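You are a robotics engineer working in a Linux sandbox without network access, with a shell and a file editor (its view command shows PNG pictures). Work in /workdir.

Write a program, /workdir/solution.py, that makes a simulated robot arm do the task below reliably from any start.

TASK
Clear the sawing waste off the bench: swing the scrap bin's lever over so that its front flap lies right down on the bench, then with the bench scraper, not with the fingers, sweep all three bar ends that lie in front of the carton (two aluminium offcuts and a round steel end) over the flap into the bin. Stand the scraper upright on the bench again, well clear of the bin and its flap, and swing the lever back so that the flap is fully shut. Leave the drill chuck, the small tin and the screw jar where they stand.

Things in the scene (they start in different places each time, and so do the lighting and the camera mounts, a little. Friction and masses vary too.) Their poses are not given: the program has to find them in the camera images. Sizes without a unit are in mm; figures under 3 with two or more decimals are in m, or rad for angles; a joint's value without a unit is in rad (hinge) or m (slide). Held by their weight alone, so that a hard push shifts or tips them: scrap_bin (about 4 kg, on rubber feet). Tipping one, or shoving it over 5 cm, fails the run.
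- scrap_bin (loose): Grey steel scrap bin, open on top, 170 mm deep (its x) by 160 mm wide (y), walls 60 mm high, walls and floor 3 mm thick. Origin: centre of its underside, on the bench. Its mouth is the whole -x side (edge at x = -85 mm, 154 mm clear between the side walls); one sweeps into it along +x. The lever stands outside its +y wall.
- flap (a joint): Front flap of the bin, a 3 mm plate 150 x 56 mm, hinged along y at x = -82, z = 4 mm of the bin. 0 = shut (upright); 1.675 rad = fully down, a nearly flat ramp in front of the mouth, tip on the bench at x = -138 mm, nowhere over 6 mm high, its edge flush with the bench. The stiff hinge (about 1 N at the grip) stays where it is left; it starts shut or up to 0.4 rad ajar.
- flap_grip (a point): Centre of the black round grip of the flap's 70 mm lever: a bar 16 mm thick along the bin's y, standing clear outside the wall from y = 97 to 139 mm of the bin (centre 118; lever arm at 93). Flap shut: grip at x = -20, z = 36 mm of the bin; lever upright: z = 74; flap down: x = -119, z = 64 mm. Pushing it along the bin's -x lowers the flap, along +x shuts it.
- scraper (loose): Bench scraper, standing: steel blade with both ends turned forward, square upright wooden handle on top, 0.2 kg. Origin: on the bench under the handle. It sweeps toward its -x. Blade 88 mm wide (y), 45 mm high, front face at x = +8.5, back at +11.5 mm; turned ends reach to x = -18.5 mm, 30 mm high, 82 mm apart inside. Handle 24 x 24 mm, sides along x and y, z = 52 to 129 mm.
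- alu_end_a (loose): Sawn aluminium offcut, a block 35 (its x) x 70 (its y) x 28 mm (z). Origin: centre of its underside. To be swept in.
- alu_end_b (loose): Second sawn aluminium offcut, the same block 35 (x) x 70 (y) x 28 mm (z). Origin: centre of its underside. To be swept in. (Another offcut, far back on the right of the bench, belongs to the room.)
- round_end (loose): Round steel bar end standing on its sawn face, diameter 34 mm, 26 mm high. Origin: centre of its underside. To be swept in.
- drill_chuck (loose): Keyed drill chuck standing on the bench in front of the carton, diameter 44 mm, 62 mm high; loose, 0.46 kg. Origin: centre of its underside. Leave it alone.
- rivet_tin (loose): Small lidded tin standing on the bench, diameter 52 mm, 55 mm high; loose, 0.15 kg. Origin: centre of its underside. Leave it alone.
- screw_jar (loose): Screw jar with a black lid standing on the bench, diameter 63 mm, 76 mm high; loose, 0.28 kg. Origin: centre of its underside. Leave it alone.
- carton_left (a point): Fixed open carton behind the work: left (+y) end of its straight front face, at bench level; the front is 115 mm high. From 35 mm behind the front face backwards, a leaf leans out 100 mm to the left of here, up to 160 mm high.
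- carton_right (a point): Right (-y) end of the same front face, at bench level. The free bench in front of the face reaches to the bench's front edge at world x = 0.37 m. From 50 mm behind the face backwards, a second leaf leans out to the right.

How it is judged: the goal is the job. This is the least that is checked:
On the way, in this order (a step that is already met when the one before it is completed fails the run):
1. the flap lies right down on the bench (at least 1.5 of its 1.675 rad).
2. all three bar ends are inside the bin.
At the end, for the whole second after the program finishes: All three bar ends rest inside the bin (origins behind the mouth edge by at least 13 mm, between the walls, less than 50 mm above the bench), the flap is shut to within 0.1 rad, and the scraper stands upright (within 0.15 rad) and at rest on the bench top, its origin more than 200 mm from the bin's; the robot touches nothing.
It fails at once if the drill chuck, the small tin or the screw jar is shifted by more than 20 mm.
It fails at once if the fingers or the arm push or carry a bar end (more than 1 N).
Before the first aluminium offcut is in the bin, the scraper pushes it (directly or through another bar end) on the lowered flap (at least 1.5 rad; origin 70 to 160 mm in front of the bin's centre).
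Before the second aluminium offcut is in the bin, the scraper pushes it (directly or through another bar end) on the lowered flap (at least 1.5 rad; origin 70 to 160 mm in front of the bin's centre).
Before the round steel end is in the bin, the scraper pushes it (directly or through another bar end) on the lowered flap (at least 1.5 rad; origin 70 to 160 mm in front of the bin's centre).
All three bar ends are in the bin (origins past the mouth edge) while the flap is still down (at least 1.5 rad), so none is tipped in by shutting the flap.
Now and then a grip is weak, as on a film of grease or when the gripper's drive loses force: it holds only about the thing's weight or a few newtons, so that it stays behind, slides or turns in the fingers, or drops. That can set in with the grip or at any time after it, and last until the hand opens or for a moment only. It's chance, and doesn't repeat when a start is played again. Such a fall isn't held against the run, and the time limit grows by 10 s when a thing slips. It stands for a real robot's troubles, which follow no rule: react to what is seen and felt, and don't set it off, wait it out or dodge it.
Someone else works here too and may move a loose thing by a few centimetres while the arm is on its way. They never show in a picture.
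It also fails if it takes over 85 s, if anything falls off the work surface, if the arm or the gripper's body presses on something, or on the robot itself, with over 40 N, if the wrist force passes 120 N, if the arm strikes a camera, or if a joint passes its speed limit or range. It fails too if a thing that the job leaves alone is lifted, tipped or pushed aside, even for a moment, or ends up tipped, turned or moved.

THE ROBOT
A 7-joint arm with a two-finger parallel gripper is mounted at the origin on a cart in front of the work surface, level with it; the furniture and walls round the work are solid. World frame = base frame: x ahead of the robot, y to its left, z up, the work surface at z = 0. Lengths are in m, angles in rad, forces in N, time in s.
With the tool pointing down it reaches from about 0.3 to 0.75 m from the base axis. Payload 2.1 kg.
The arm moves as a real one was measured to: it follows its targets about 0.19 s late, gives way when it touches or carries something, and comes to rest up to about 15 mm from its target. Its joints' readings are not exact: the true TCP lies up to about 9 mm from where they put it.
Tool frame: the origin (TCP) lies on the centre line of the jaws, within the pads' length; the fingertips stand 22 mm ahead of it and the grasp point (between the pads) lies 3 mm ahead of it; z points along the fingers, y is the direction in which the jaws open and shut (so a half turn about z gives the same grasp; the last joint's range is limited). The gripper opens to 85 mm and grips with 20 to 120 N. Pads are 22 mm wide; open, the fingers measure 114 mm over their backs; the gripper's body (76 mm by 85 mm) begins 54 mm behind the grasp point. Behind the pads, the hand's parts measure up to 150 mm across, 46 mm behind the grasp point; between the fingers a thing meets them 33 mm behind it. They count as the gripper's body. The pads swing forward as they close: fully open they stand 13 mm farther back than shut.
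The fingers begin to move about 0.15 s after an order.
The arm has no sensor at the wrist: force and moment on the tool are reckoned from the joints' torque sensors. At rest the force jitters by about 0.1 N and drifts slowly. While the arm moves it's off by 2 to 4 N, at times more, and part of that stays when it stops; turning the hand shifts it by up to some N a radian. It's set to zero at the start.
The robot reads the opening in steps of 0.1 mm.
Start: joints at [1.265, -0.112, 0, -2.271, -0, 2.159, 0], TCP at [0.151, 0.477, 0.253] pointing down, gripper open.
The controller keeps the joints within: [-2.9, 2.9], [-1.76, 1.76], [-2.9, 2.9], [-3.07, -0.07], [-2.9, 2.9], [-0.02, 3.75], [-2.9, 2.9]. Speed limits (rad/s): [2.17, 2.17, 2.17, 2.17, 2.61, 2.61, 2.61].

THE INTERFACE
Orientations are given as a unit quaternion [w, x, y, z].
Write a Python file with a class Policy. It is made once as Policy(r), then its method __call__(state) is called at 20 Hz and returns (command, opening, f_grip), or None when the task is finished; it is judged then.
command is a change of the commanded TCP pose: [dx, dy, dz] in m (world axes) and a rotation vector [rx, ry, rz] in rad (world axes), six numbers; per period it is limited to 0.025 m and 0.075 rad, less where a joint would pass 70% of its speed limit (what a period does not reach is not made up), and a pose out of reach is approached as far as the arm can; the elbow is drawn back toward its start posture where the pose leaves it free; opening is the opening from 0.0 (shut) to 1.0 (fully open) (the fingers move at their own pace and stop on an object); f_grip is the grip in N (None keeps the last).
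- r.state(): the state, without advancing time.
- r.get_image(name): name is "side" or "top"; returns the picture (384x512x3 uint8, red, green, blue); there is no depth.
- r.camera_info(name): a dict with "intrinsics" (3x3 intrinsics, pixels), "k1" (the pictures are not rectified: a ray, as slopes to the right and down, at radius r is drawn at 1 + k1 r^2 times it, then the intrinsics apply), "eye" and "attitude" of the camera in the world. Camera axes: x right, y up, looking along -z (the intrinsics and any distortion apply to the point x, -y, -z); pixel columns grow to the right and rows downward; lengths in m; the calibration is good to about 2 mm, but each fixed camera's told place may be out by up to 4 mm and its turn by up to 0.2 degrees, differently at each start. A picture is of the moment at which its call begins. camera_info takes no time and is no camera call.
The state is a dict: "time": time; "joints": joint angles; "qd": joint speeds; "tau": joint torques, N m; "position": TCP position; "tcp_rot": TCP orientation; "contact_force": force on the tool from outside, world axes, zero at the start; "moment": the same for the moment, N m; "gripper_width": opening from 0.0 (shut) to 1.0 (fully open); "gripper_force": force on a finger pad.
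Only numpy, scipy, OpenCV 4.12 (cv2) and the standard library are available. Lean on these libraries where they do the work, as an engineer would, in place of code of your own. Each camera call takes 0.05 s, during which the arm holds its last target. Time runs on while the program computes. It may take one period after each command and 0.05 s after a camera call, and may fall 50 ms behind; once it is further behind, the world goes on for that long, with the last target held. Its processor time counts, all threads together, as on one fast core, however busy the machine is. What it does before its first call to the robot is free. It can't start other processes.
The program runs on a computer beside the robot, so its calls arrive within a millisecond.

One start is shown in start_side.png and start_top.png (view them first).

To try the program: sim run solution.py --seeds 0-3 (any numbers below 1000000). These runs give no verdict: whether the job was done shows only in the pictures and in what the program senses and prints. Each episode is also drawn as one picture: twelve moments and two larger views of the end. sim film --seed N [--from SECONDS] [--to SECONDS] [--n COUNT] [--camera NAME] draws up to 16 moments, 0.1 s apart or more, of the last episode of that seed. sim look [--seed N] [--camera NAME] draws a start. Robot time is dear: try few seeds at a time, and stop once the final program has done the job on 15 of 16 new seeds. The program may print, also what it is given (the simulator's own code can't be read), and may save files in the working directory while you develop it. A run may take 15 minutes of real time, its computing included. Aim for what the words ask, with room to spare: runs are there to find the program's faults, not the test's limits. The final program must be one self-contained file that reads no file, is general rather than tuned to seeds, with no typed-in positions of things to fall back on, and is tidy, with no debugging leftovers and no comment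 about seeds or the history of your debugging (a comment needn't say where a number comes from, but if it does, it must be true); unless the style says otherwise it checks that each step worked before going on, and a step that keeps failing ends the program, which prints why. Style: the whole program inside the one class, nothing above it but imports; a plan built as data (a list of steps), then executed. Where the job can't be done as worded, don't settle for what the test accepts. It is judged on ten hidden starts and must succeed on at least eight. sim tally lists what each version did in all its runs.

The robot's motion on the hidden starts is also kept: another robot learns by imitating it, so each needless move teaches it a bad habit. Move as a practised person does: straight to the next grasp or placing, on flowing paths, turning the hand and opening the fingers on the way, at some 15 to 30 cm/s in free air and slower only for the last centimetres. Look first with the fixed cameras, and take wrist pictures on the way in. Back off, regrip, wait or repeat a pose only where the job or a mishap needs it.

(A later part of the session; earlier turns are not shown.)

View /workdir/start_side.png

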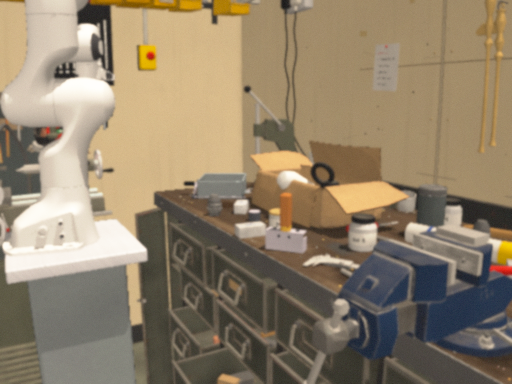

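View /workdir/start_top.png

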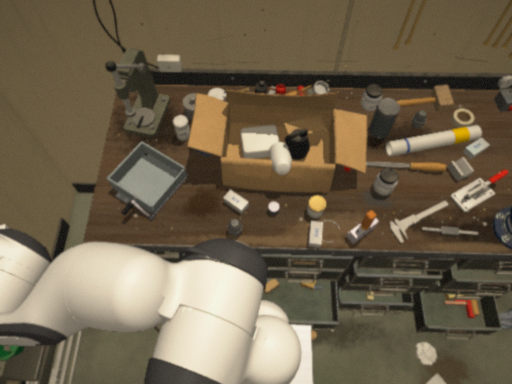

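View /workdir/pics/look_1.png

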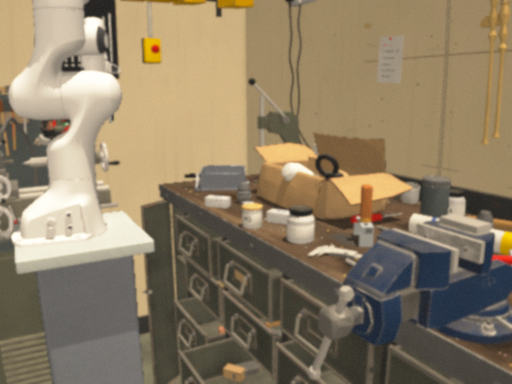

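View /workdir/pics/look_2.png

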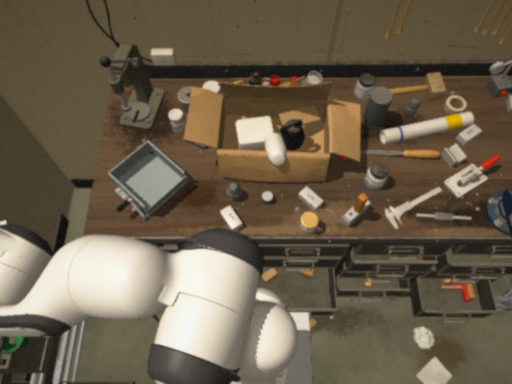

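```bash
mkdir -p /workdir/dev/data; cd /workdir; cat > dev/capture.py <<'E'
import numpy as np, pickle, os, time
class Policy:
    def __init__(self, r):
        d = dict(state=r.state())
        for n in ("top","side"):
            d[n] = [r.get_image(n) for _ in range(3)]
            d[n+"_info"] = r.camera_info(n)
        k = len(os.listdir("/workdir/dev/data"))
        import zlib
        name = "/workdir/dev/data/c_%d.pkl" % zlib.crc32(repr(d["top_info"]).encode())
        pickle.dump(d, open(name,"wb"))
        print(name)
        if k<1: print(d["state"], d["top_info"], d["side_info"])
    def __call__(self, s):
        return None
E
time sim run dev/capture.py --seeds 0-3; ls dev/data pics
```

```text
seed 0: ran (1.6 s)
  peaks (forces smoothed over 0.04 s; joint_speed as a share of its limit): {'wrist_N': 0.03, 'joint_speed': 0.0}
  printed:
    /workdir/dev/data/c_3954962756.pkl
seed 1: ran (1.6 s)
  peaks (forces smoothed over 0.04 s; joint_speed as a share of its limit): {'wrist_N': 0.03, 'joint_speed': 0.0}
  printed:
    /workdir/dev/data/c_4199856474.pkl
    {'time': 0.0, 'joints': array([ 1.26500112e+00, -1.11366368e-01, -7.01763591e-06, -2.27011289e+00,
            2.06253916e-06,  2.15927320e+00, -3.40319314e-06]), 'qd': array([-7.10485657e-04,  7.75745074e-05,  6.85891813e-04,  1.02521854e-03,
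            6.35593518e-04,  4.19304147e-04,  1.80426103e-04]), 'tau': array([ -0.05705688, -26.07634178,  -0.0371892 ,  22.40417026,
             0.63342049,   2.44088207,   0.04677544]), 'position': array([0.15061411, 0.47707342, 0.25351598]), 'tcp_rot': array([-1.56681316e-04,  8.06553158e-01,  5.91161512e-01,  2.11658995e-04]), 'contact_force': array([0., 0., 0.]), 'moment': array([ 0.00283475, -0.00648579,  0.00191889]), 'gripper_force': 0.0, 'gripper_width': 0.9999531615925058} {'intrinsics': array([[447.31676727,   0.        , 251.44268303],
           [  0.        , 447.31676727, 195.79883406],
           [  0.        ,   0.        ,   1.        ]]), 'k1': 0.02638878712256728, 'eye': array([-0.09610123, -0.01316571,  1.22268089]), 'attitude': array([-0.68455464, -0.15983889,  0.15438556,  0.69426333])} {'intrinsics': array([[450.05642035,   0.        , 249.80468257],
           [  0.        , 450.05642035, 194.60385549],
           [  0.        ,   0.        ,   1.        ]]), 'k1': -0.1020486415184734, 'eye': array([-0.12216108, -1.14014618,  0.32259625]), 'attitude': array([ 0.75506102,  0.6076    , -0.15049188, -0.19508277])}
seed 2: ran (1.6 s)
  peaks (forces smoothed over 0.04 s; joint_speed as a share of its limit): {'wrist_N': 0.03, 'joint_speed': 0.0}
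  printed:
    /workdir/dev/data/c_1974371279.pkl
seed 3: ran (1.6 s)
  peaks (forces smoothed over 0.04 s; joint_speed as a share of its limit): {'wrist_N': 0.03, 'joint_speed': 0.0}
  printed:
    /workdir/dev/data/c_3667435691.pkl
4 run
dev/data:
c_1974371279.pkl
c_3667435691.pkl
c_3954962756.pkl
c_4199856474.pkl

pics:
look_1.png
look_2.png
z1.png
z2.png

real	0m9.122s
user	0m0.030s
sys	0m0.008s
```

```bash
cd /workdir; sim run dev/capture.py --seeds 4-31 > dev/cap.log; python3 - <<'E'
import re,os
m={0:3954962756,1:4199856474,2:1974371279,3:3667435691}
t=open('dev/cap.log').read()
for s,c in re.findall(r'seed (\d+):.*?c_(\d+)\.pkl',t,re.S): m[int(s)]=int(c)
for s,c in m.items(): os.rename(f'dev/data/c_{c}.pkl',f'dev/data/s{s}.pkl')
print(len(m))
E
cat > dev/common.py <<'E'
import numpy as np, cv2, pickle
from scipy.spatial.transform import Rotation as Rot
def load(s): return pickle.load(open(f'/workdir/dev/data/s{s}.pkl','rb'))
def proj(info,P):
    q=info['attitude'];R=Rot.from_quat([q[1],q[2],q[3],q[0]]).as_matrix()
    c=(np.asarray(P,float)-info['eye'])@R
    u=np.stack([c[...,0]/-c[...,2],-c[...,1]/-c[...,2]],-1)
    u=u*(1+info['k1']*(u**2).sum(-1,keepdims=True))
    K=info['intrinsics'];return u*[K[0,0],K[1,1]]+K[:2,2]
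def ortho(img,info,z,x0=.33,x1=.80,y0=-.5,y1=.6,res=.001):
    X,Y=np.meshgrid(np.arange(x1,x0,-res),np.arange(y1,y0,-res),indexing='ij')
    p=proj(info,np.stack([X,Y,np.full_like(X,z)],-1)).astype(np.float32)
    return cv2.remap(img,p[...,0],p[...,1],cv2.INTER_CUBIC)
def save(n,im): cv2.imwrite('/workdir/pics/'+n+'.png',np.clip(im,0,255).astype(np.uint8)[...,::-1])
E
cd dev; python3 - <<'E'
from common import *
for g in range(4):
    ims=[]
    for s in range(8*g,8*g+8):
        d=load(s);im=np.mean(d['top'],0).astype(np.float32)
        o=ortho(im,d['top_info'],0,res=.00125)
        o=np.clip(o,0,255).astype(np.uint8)
        for x in np.arange(.4,.8,.1):
            for y in np.arange(-.4,.6,.1): cv2.circle(o,(int((.6-y)/.00125),int((.8-x)/.00125)),1,(0,255,0) if abs(y)>.01 else (255,0,0),-1)
        cv2.putText(o,str(s),(5,20),0,.7,(255,255,0),2);ims.append(o)
    save(f'o{g}',np.vstack([np.hstack(ims[i:i+2]) for i in range(0,8,2)]))
E
```

```text
32
```

View /workdir/pics/o0.png

View /workdir/pics/o1.png

View /workdir/pics/o2.png

View /workdir/pics/o3.png

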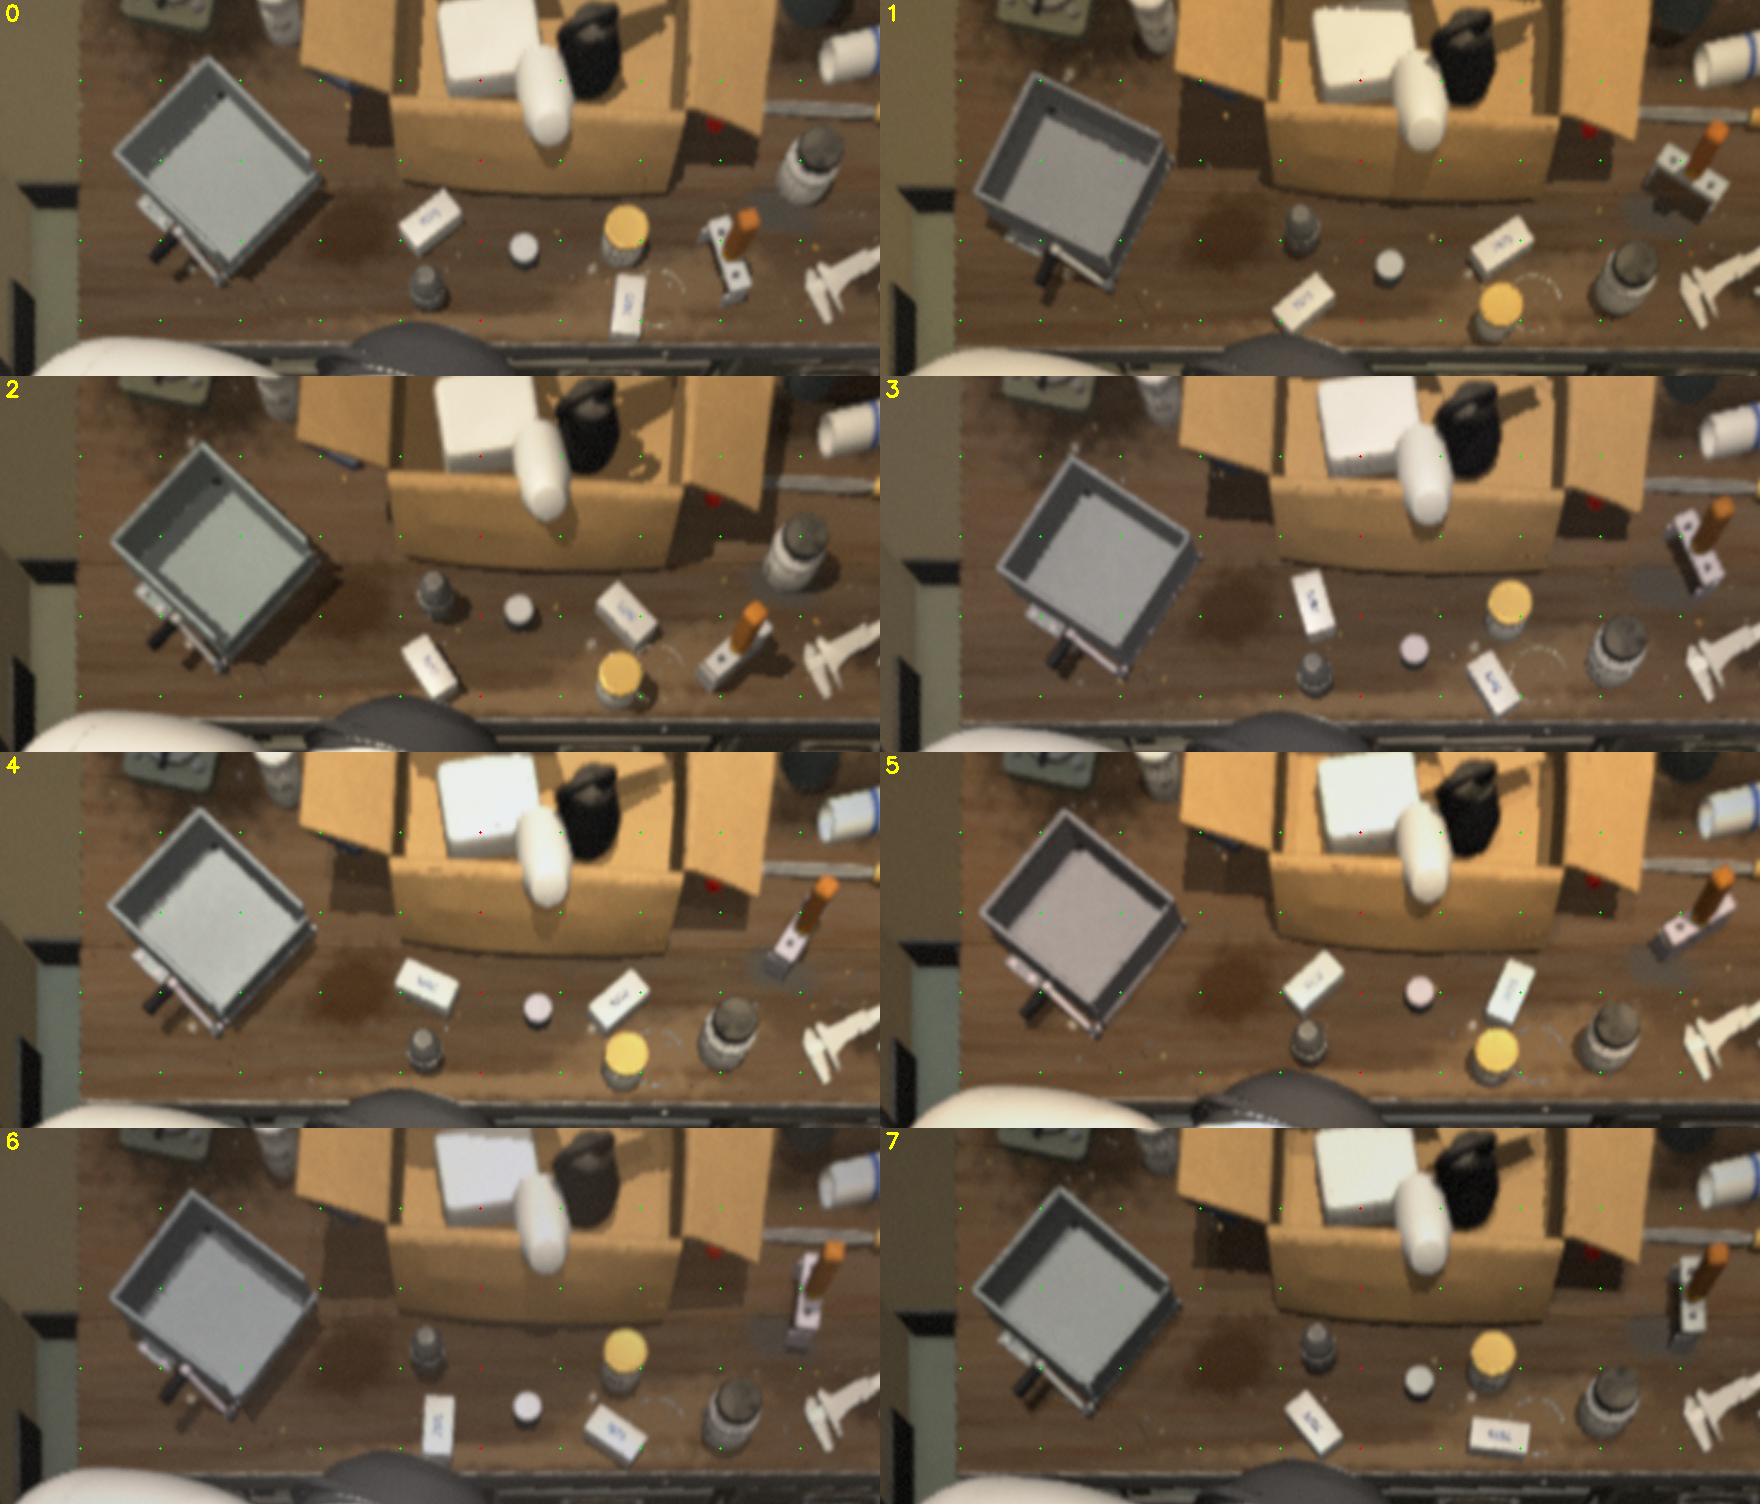

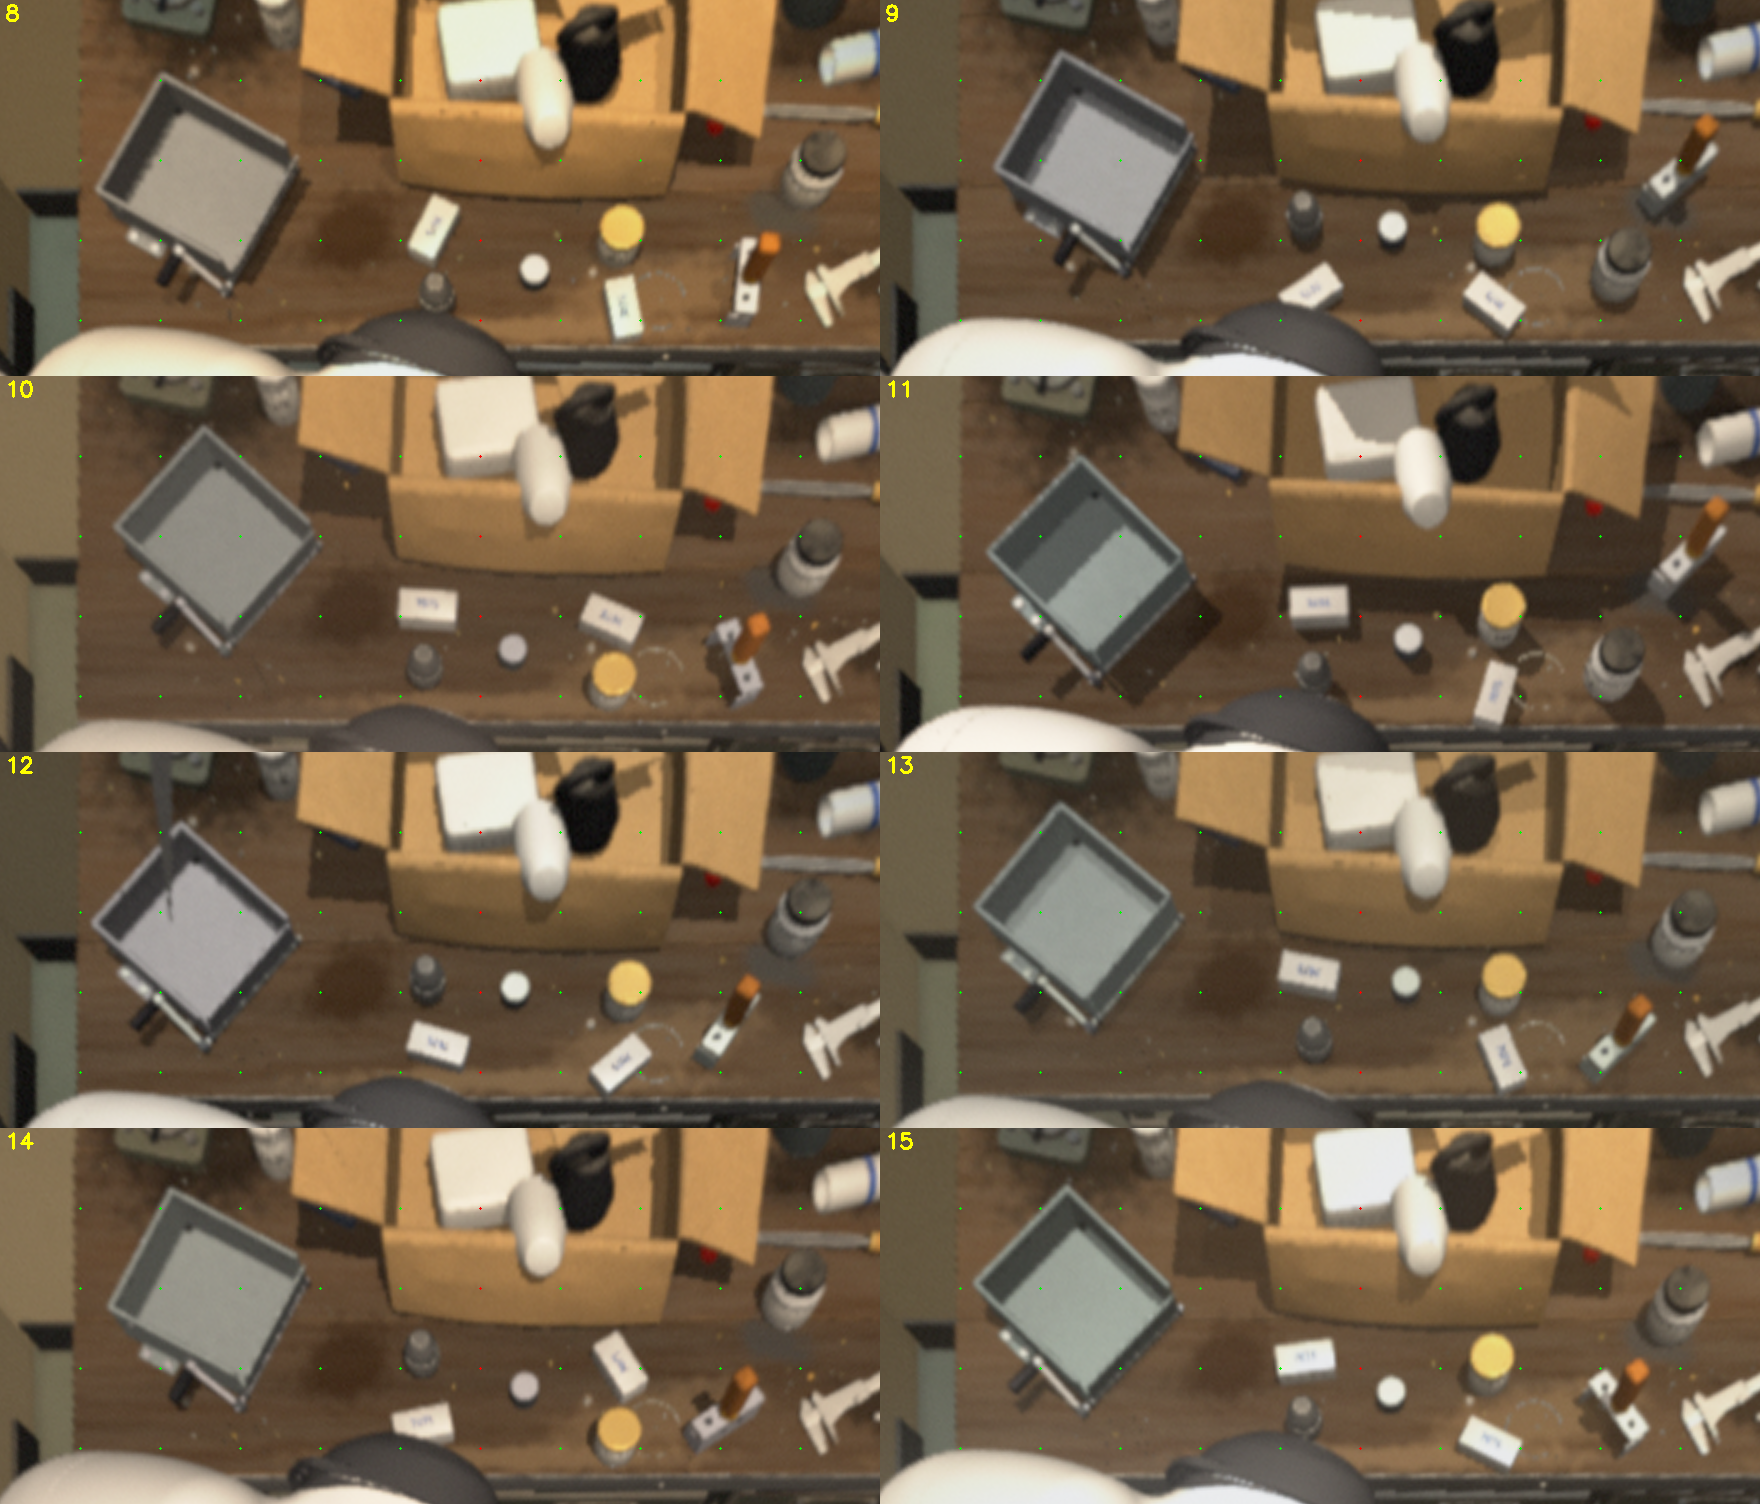

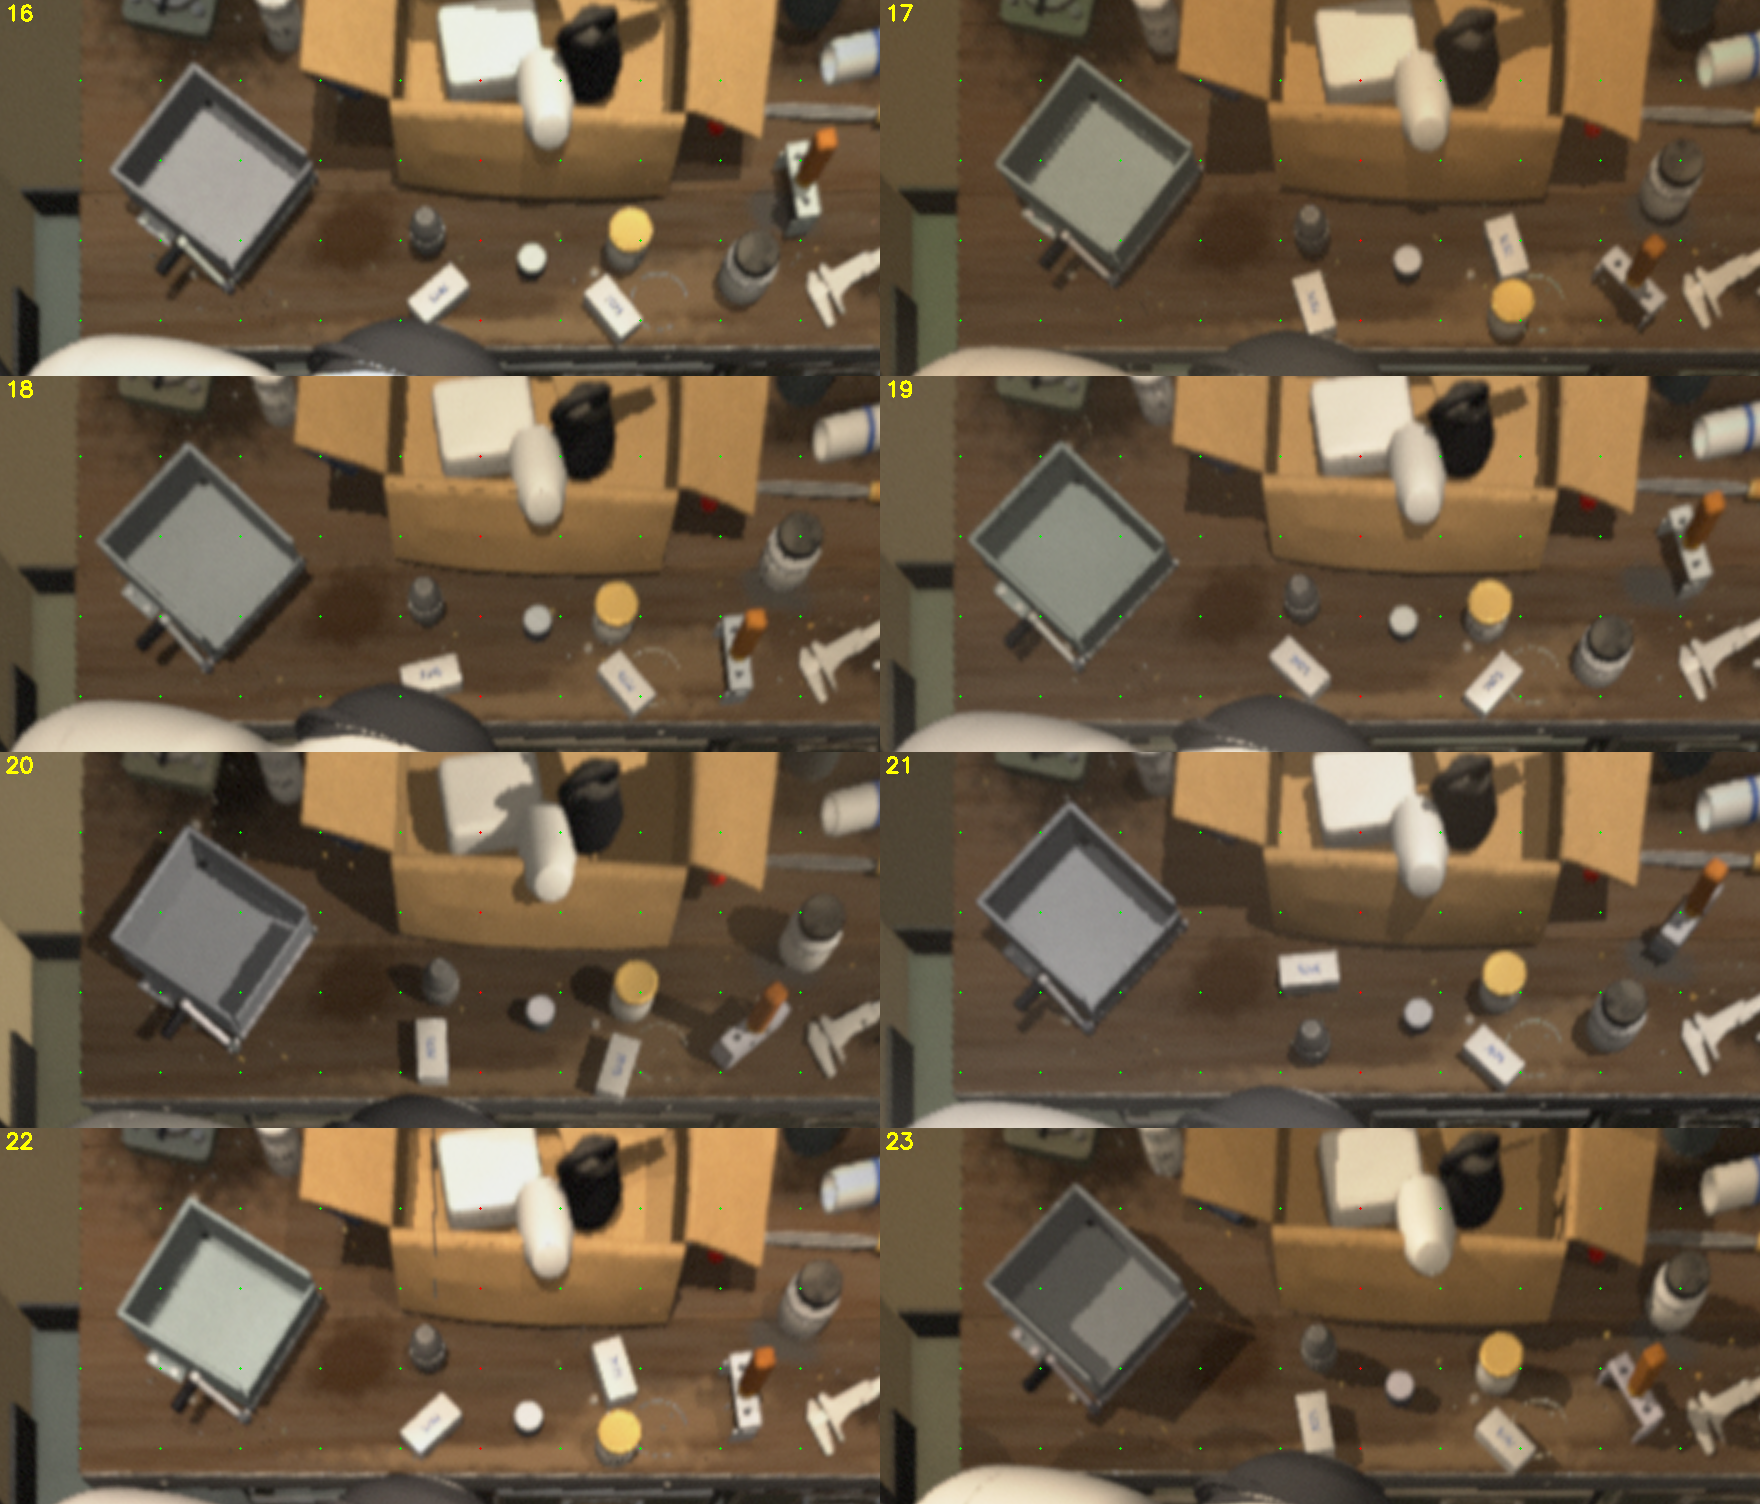

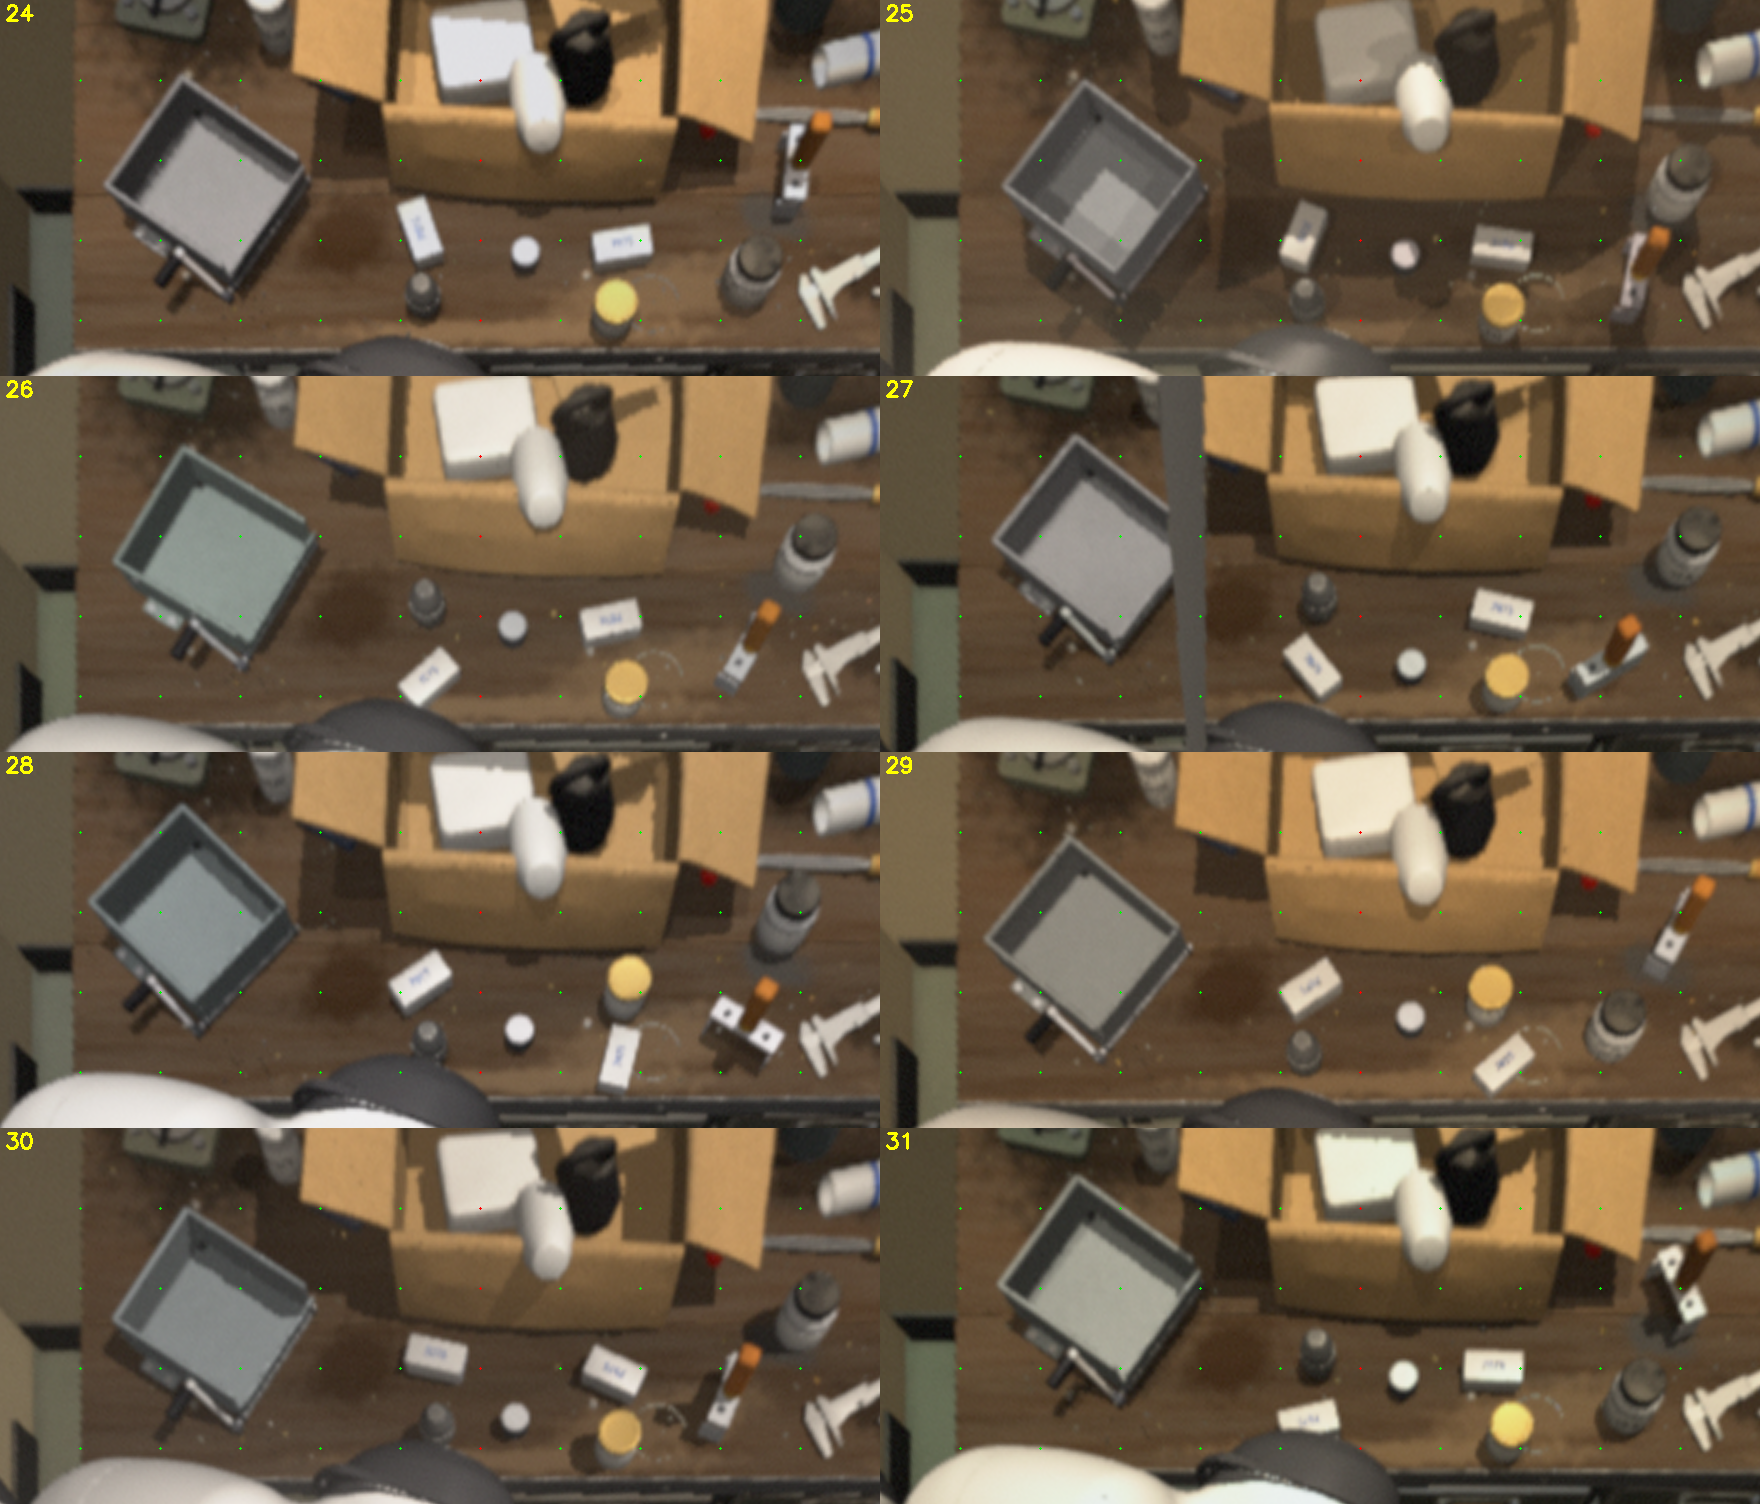

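```bash
cd /workdir/dev; python3 - <<'E'
from common import *
rows=[]
for s in [0,1,2,3,4,10,20,25,28,27]:
    d=load(s);im=np.mean(d['side'],0).astype(np.float32)
    c=proj(d['side_info'],[.5,-.1,.05]).astype(int)
    rows.append(cv2.resize(im[c[1]-45:c[1]+45,c[0]-95:c[0]+125],None,fx=4,fy=4,interpolation=cv2.INTER_CUBIC))
save('z1',np.vstack([np.hstack(rows[i:i+2]) for i in range(0,10,2)]))
d=load(27);save('z2',np.hstack(d['top']))
d=load(0);a=np.array(d['top'],float);print(a.std(0,ddof=1).mean(), [x.mean() for x in a])
for s in range(32):
    d=load(s);print(s,d['top_info']['eye'].round(3),round(d['top_info']['k1'],3),d['side_info']['eye'].round(3),np.array(d['top'],float).std(0,ddof=1).mean().round(1))
E
```

View /workdir/pics/z1.png

View /workdir/pics/z2.png

```text
1.6430138323919499 [np.float64(102.23027208116319), np.float64(102.23280504014757), np.float64(102.22603183322482)]
0 [-0.098 -0.002  1.226] 0.026 [-0.14  -1.145  0.3  ] 1.6
1 [-0.096 -0.013  1.223] 0.026 [-0.122 -1.14   0.323] 1.7
2 [-0.112 -0.02   1.249] 0.026 [-0.118 -1.146  0.317] 1.7
3 [-0.096 -0.02   1.245] 0.026 [-0.14  -1.15   0.314] 1.6
4 [-0.094 -0.015  1.22 ] 0.026 [-0.133 -1.138  0.323] 1.6
5 [-0.121 -0.014  1.25 ] 0.026 [-0.11  -1.15   0.307] 1.7
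6 [-0.112 -0.033  1.249] 0.026 [-0.136 -1.152  0.322] 1.8
7 [-0.094 -0.003  1.219] 0.026 [-0.137 -1.165  0.293] 1.8
8 [-0.122 -0.007  1.239] 0.026 [-0.111 -1.136  0.315] 1.7
9 [-0.124 -0.02   1.246] 0.026 [-0.121 -1.166  0.307] 1.7
10 [-0.108 -0.017  1.253] 0.026 [-0.125 -1.127  0.298] 1.6
11 [-0.119 -0.016  1.22 ] 0.026 [-0.135 -1.148  0.303] 1.7
12 [-0.115 -0.022  1.252] 0.026 [-0.116 -1.158  0.318] 1.7
13 [-0.097 -0.029  1.228] 0.026 [-0.113 -1.163  0.302] 1.6
14 [-0.12 -0.02  1.22] 0.026 [-0.107 -1.131  0.304] 1.6
15 [-0.118 -0.029  1.218] 0.026 [-0.107 -1.163  0.317] 1.6
16 [-0.122 -0.019  1.25 ] 0.026 [-0.106 -1.153  0.316] 1.7
17 [-0.099 -0.007  1.218] 0.026 [-0.128 -1.165  0.317] 1.8
18 [-0.127 -0.026  1.247] 0.026 [-0.134 -1.149  0.332] 1.7
19 [-0.117 -0.024  1.249] 0.026 [-0.133 -1.132  0.303] 1.7
20 [-0.091 -0.007  1.245] 0.026 [-0.121 -1.16   0.331] 1.7
21 [-0.098 -0.025  1.254] 0.026 [-0.12  -1.133  0.291] 1.7
22 [-0.093 -0.021  1.255] 0.026 [-0.133 -1.164  0.307] 1.7
23 [-0.113 -0.012  1.249] 0.026 [-0.126 -1.146  0.309] 1.8
24 [-0.097 -0.015  1.228] 0.026 [-0.107 -1.147  0.328] 1.8
25 [-0.115 -0.003  1.244] 0.026 [-0.137 -1.158  0.333] 1.7
26 [-0.116 -0.037  1.242] 0.026 [-0.124 -1.167  0.31 ] 1.7
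27 [-0.109 -0.018  1.257] 0.026 [-0.115 -1.157  0.301] 1.7
28 [-0.124 -0.018  1.224] 0.026 [-0.137 -1.13   0.312] 1.7
29 [-0.098 -0.019  1.237] 0.026 [-0.111 -1.138  0.303] 1.7
30 [-0.129 -0.014  1.244] 0.026 [-0.14  -1.167  0.306] 1.7
31 [-0.127 -0.005  1.246] 0.026 [-0.145 -1.151  0.292] 1.8
```

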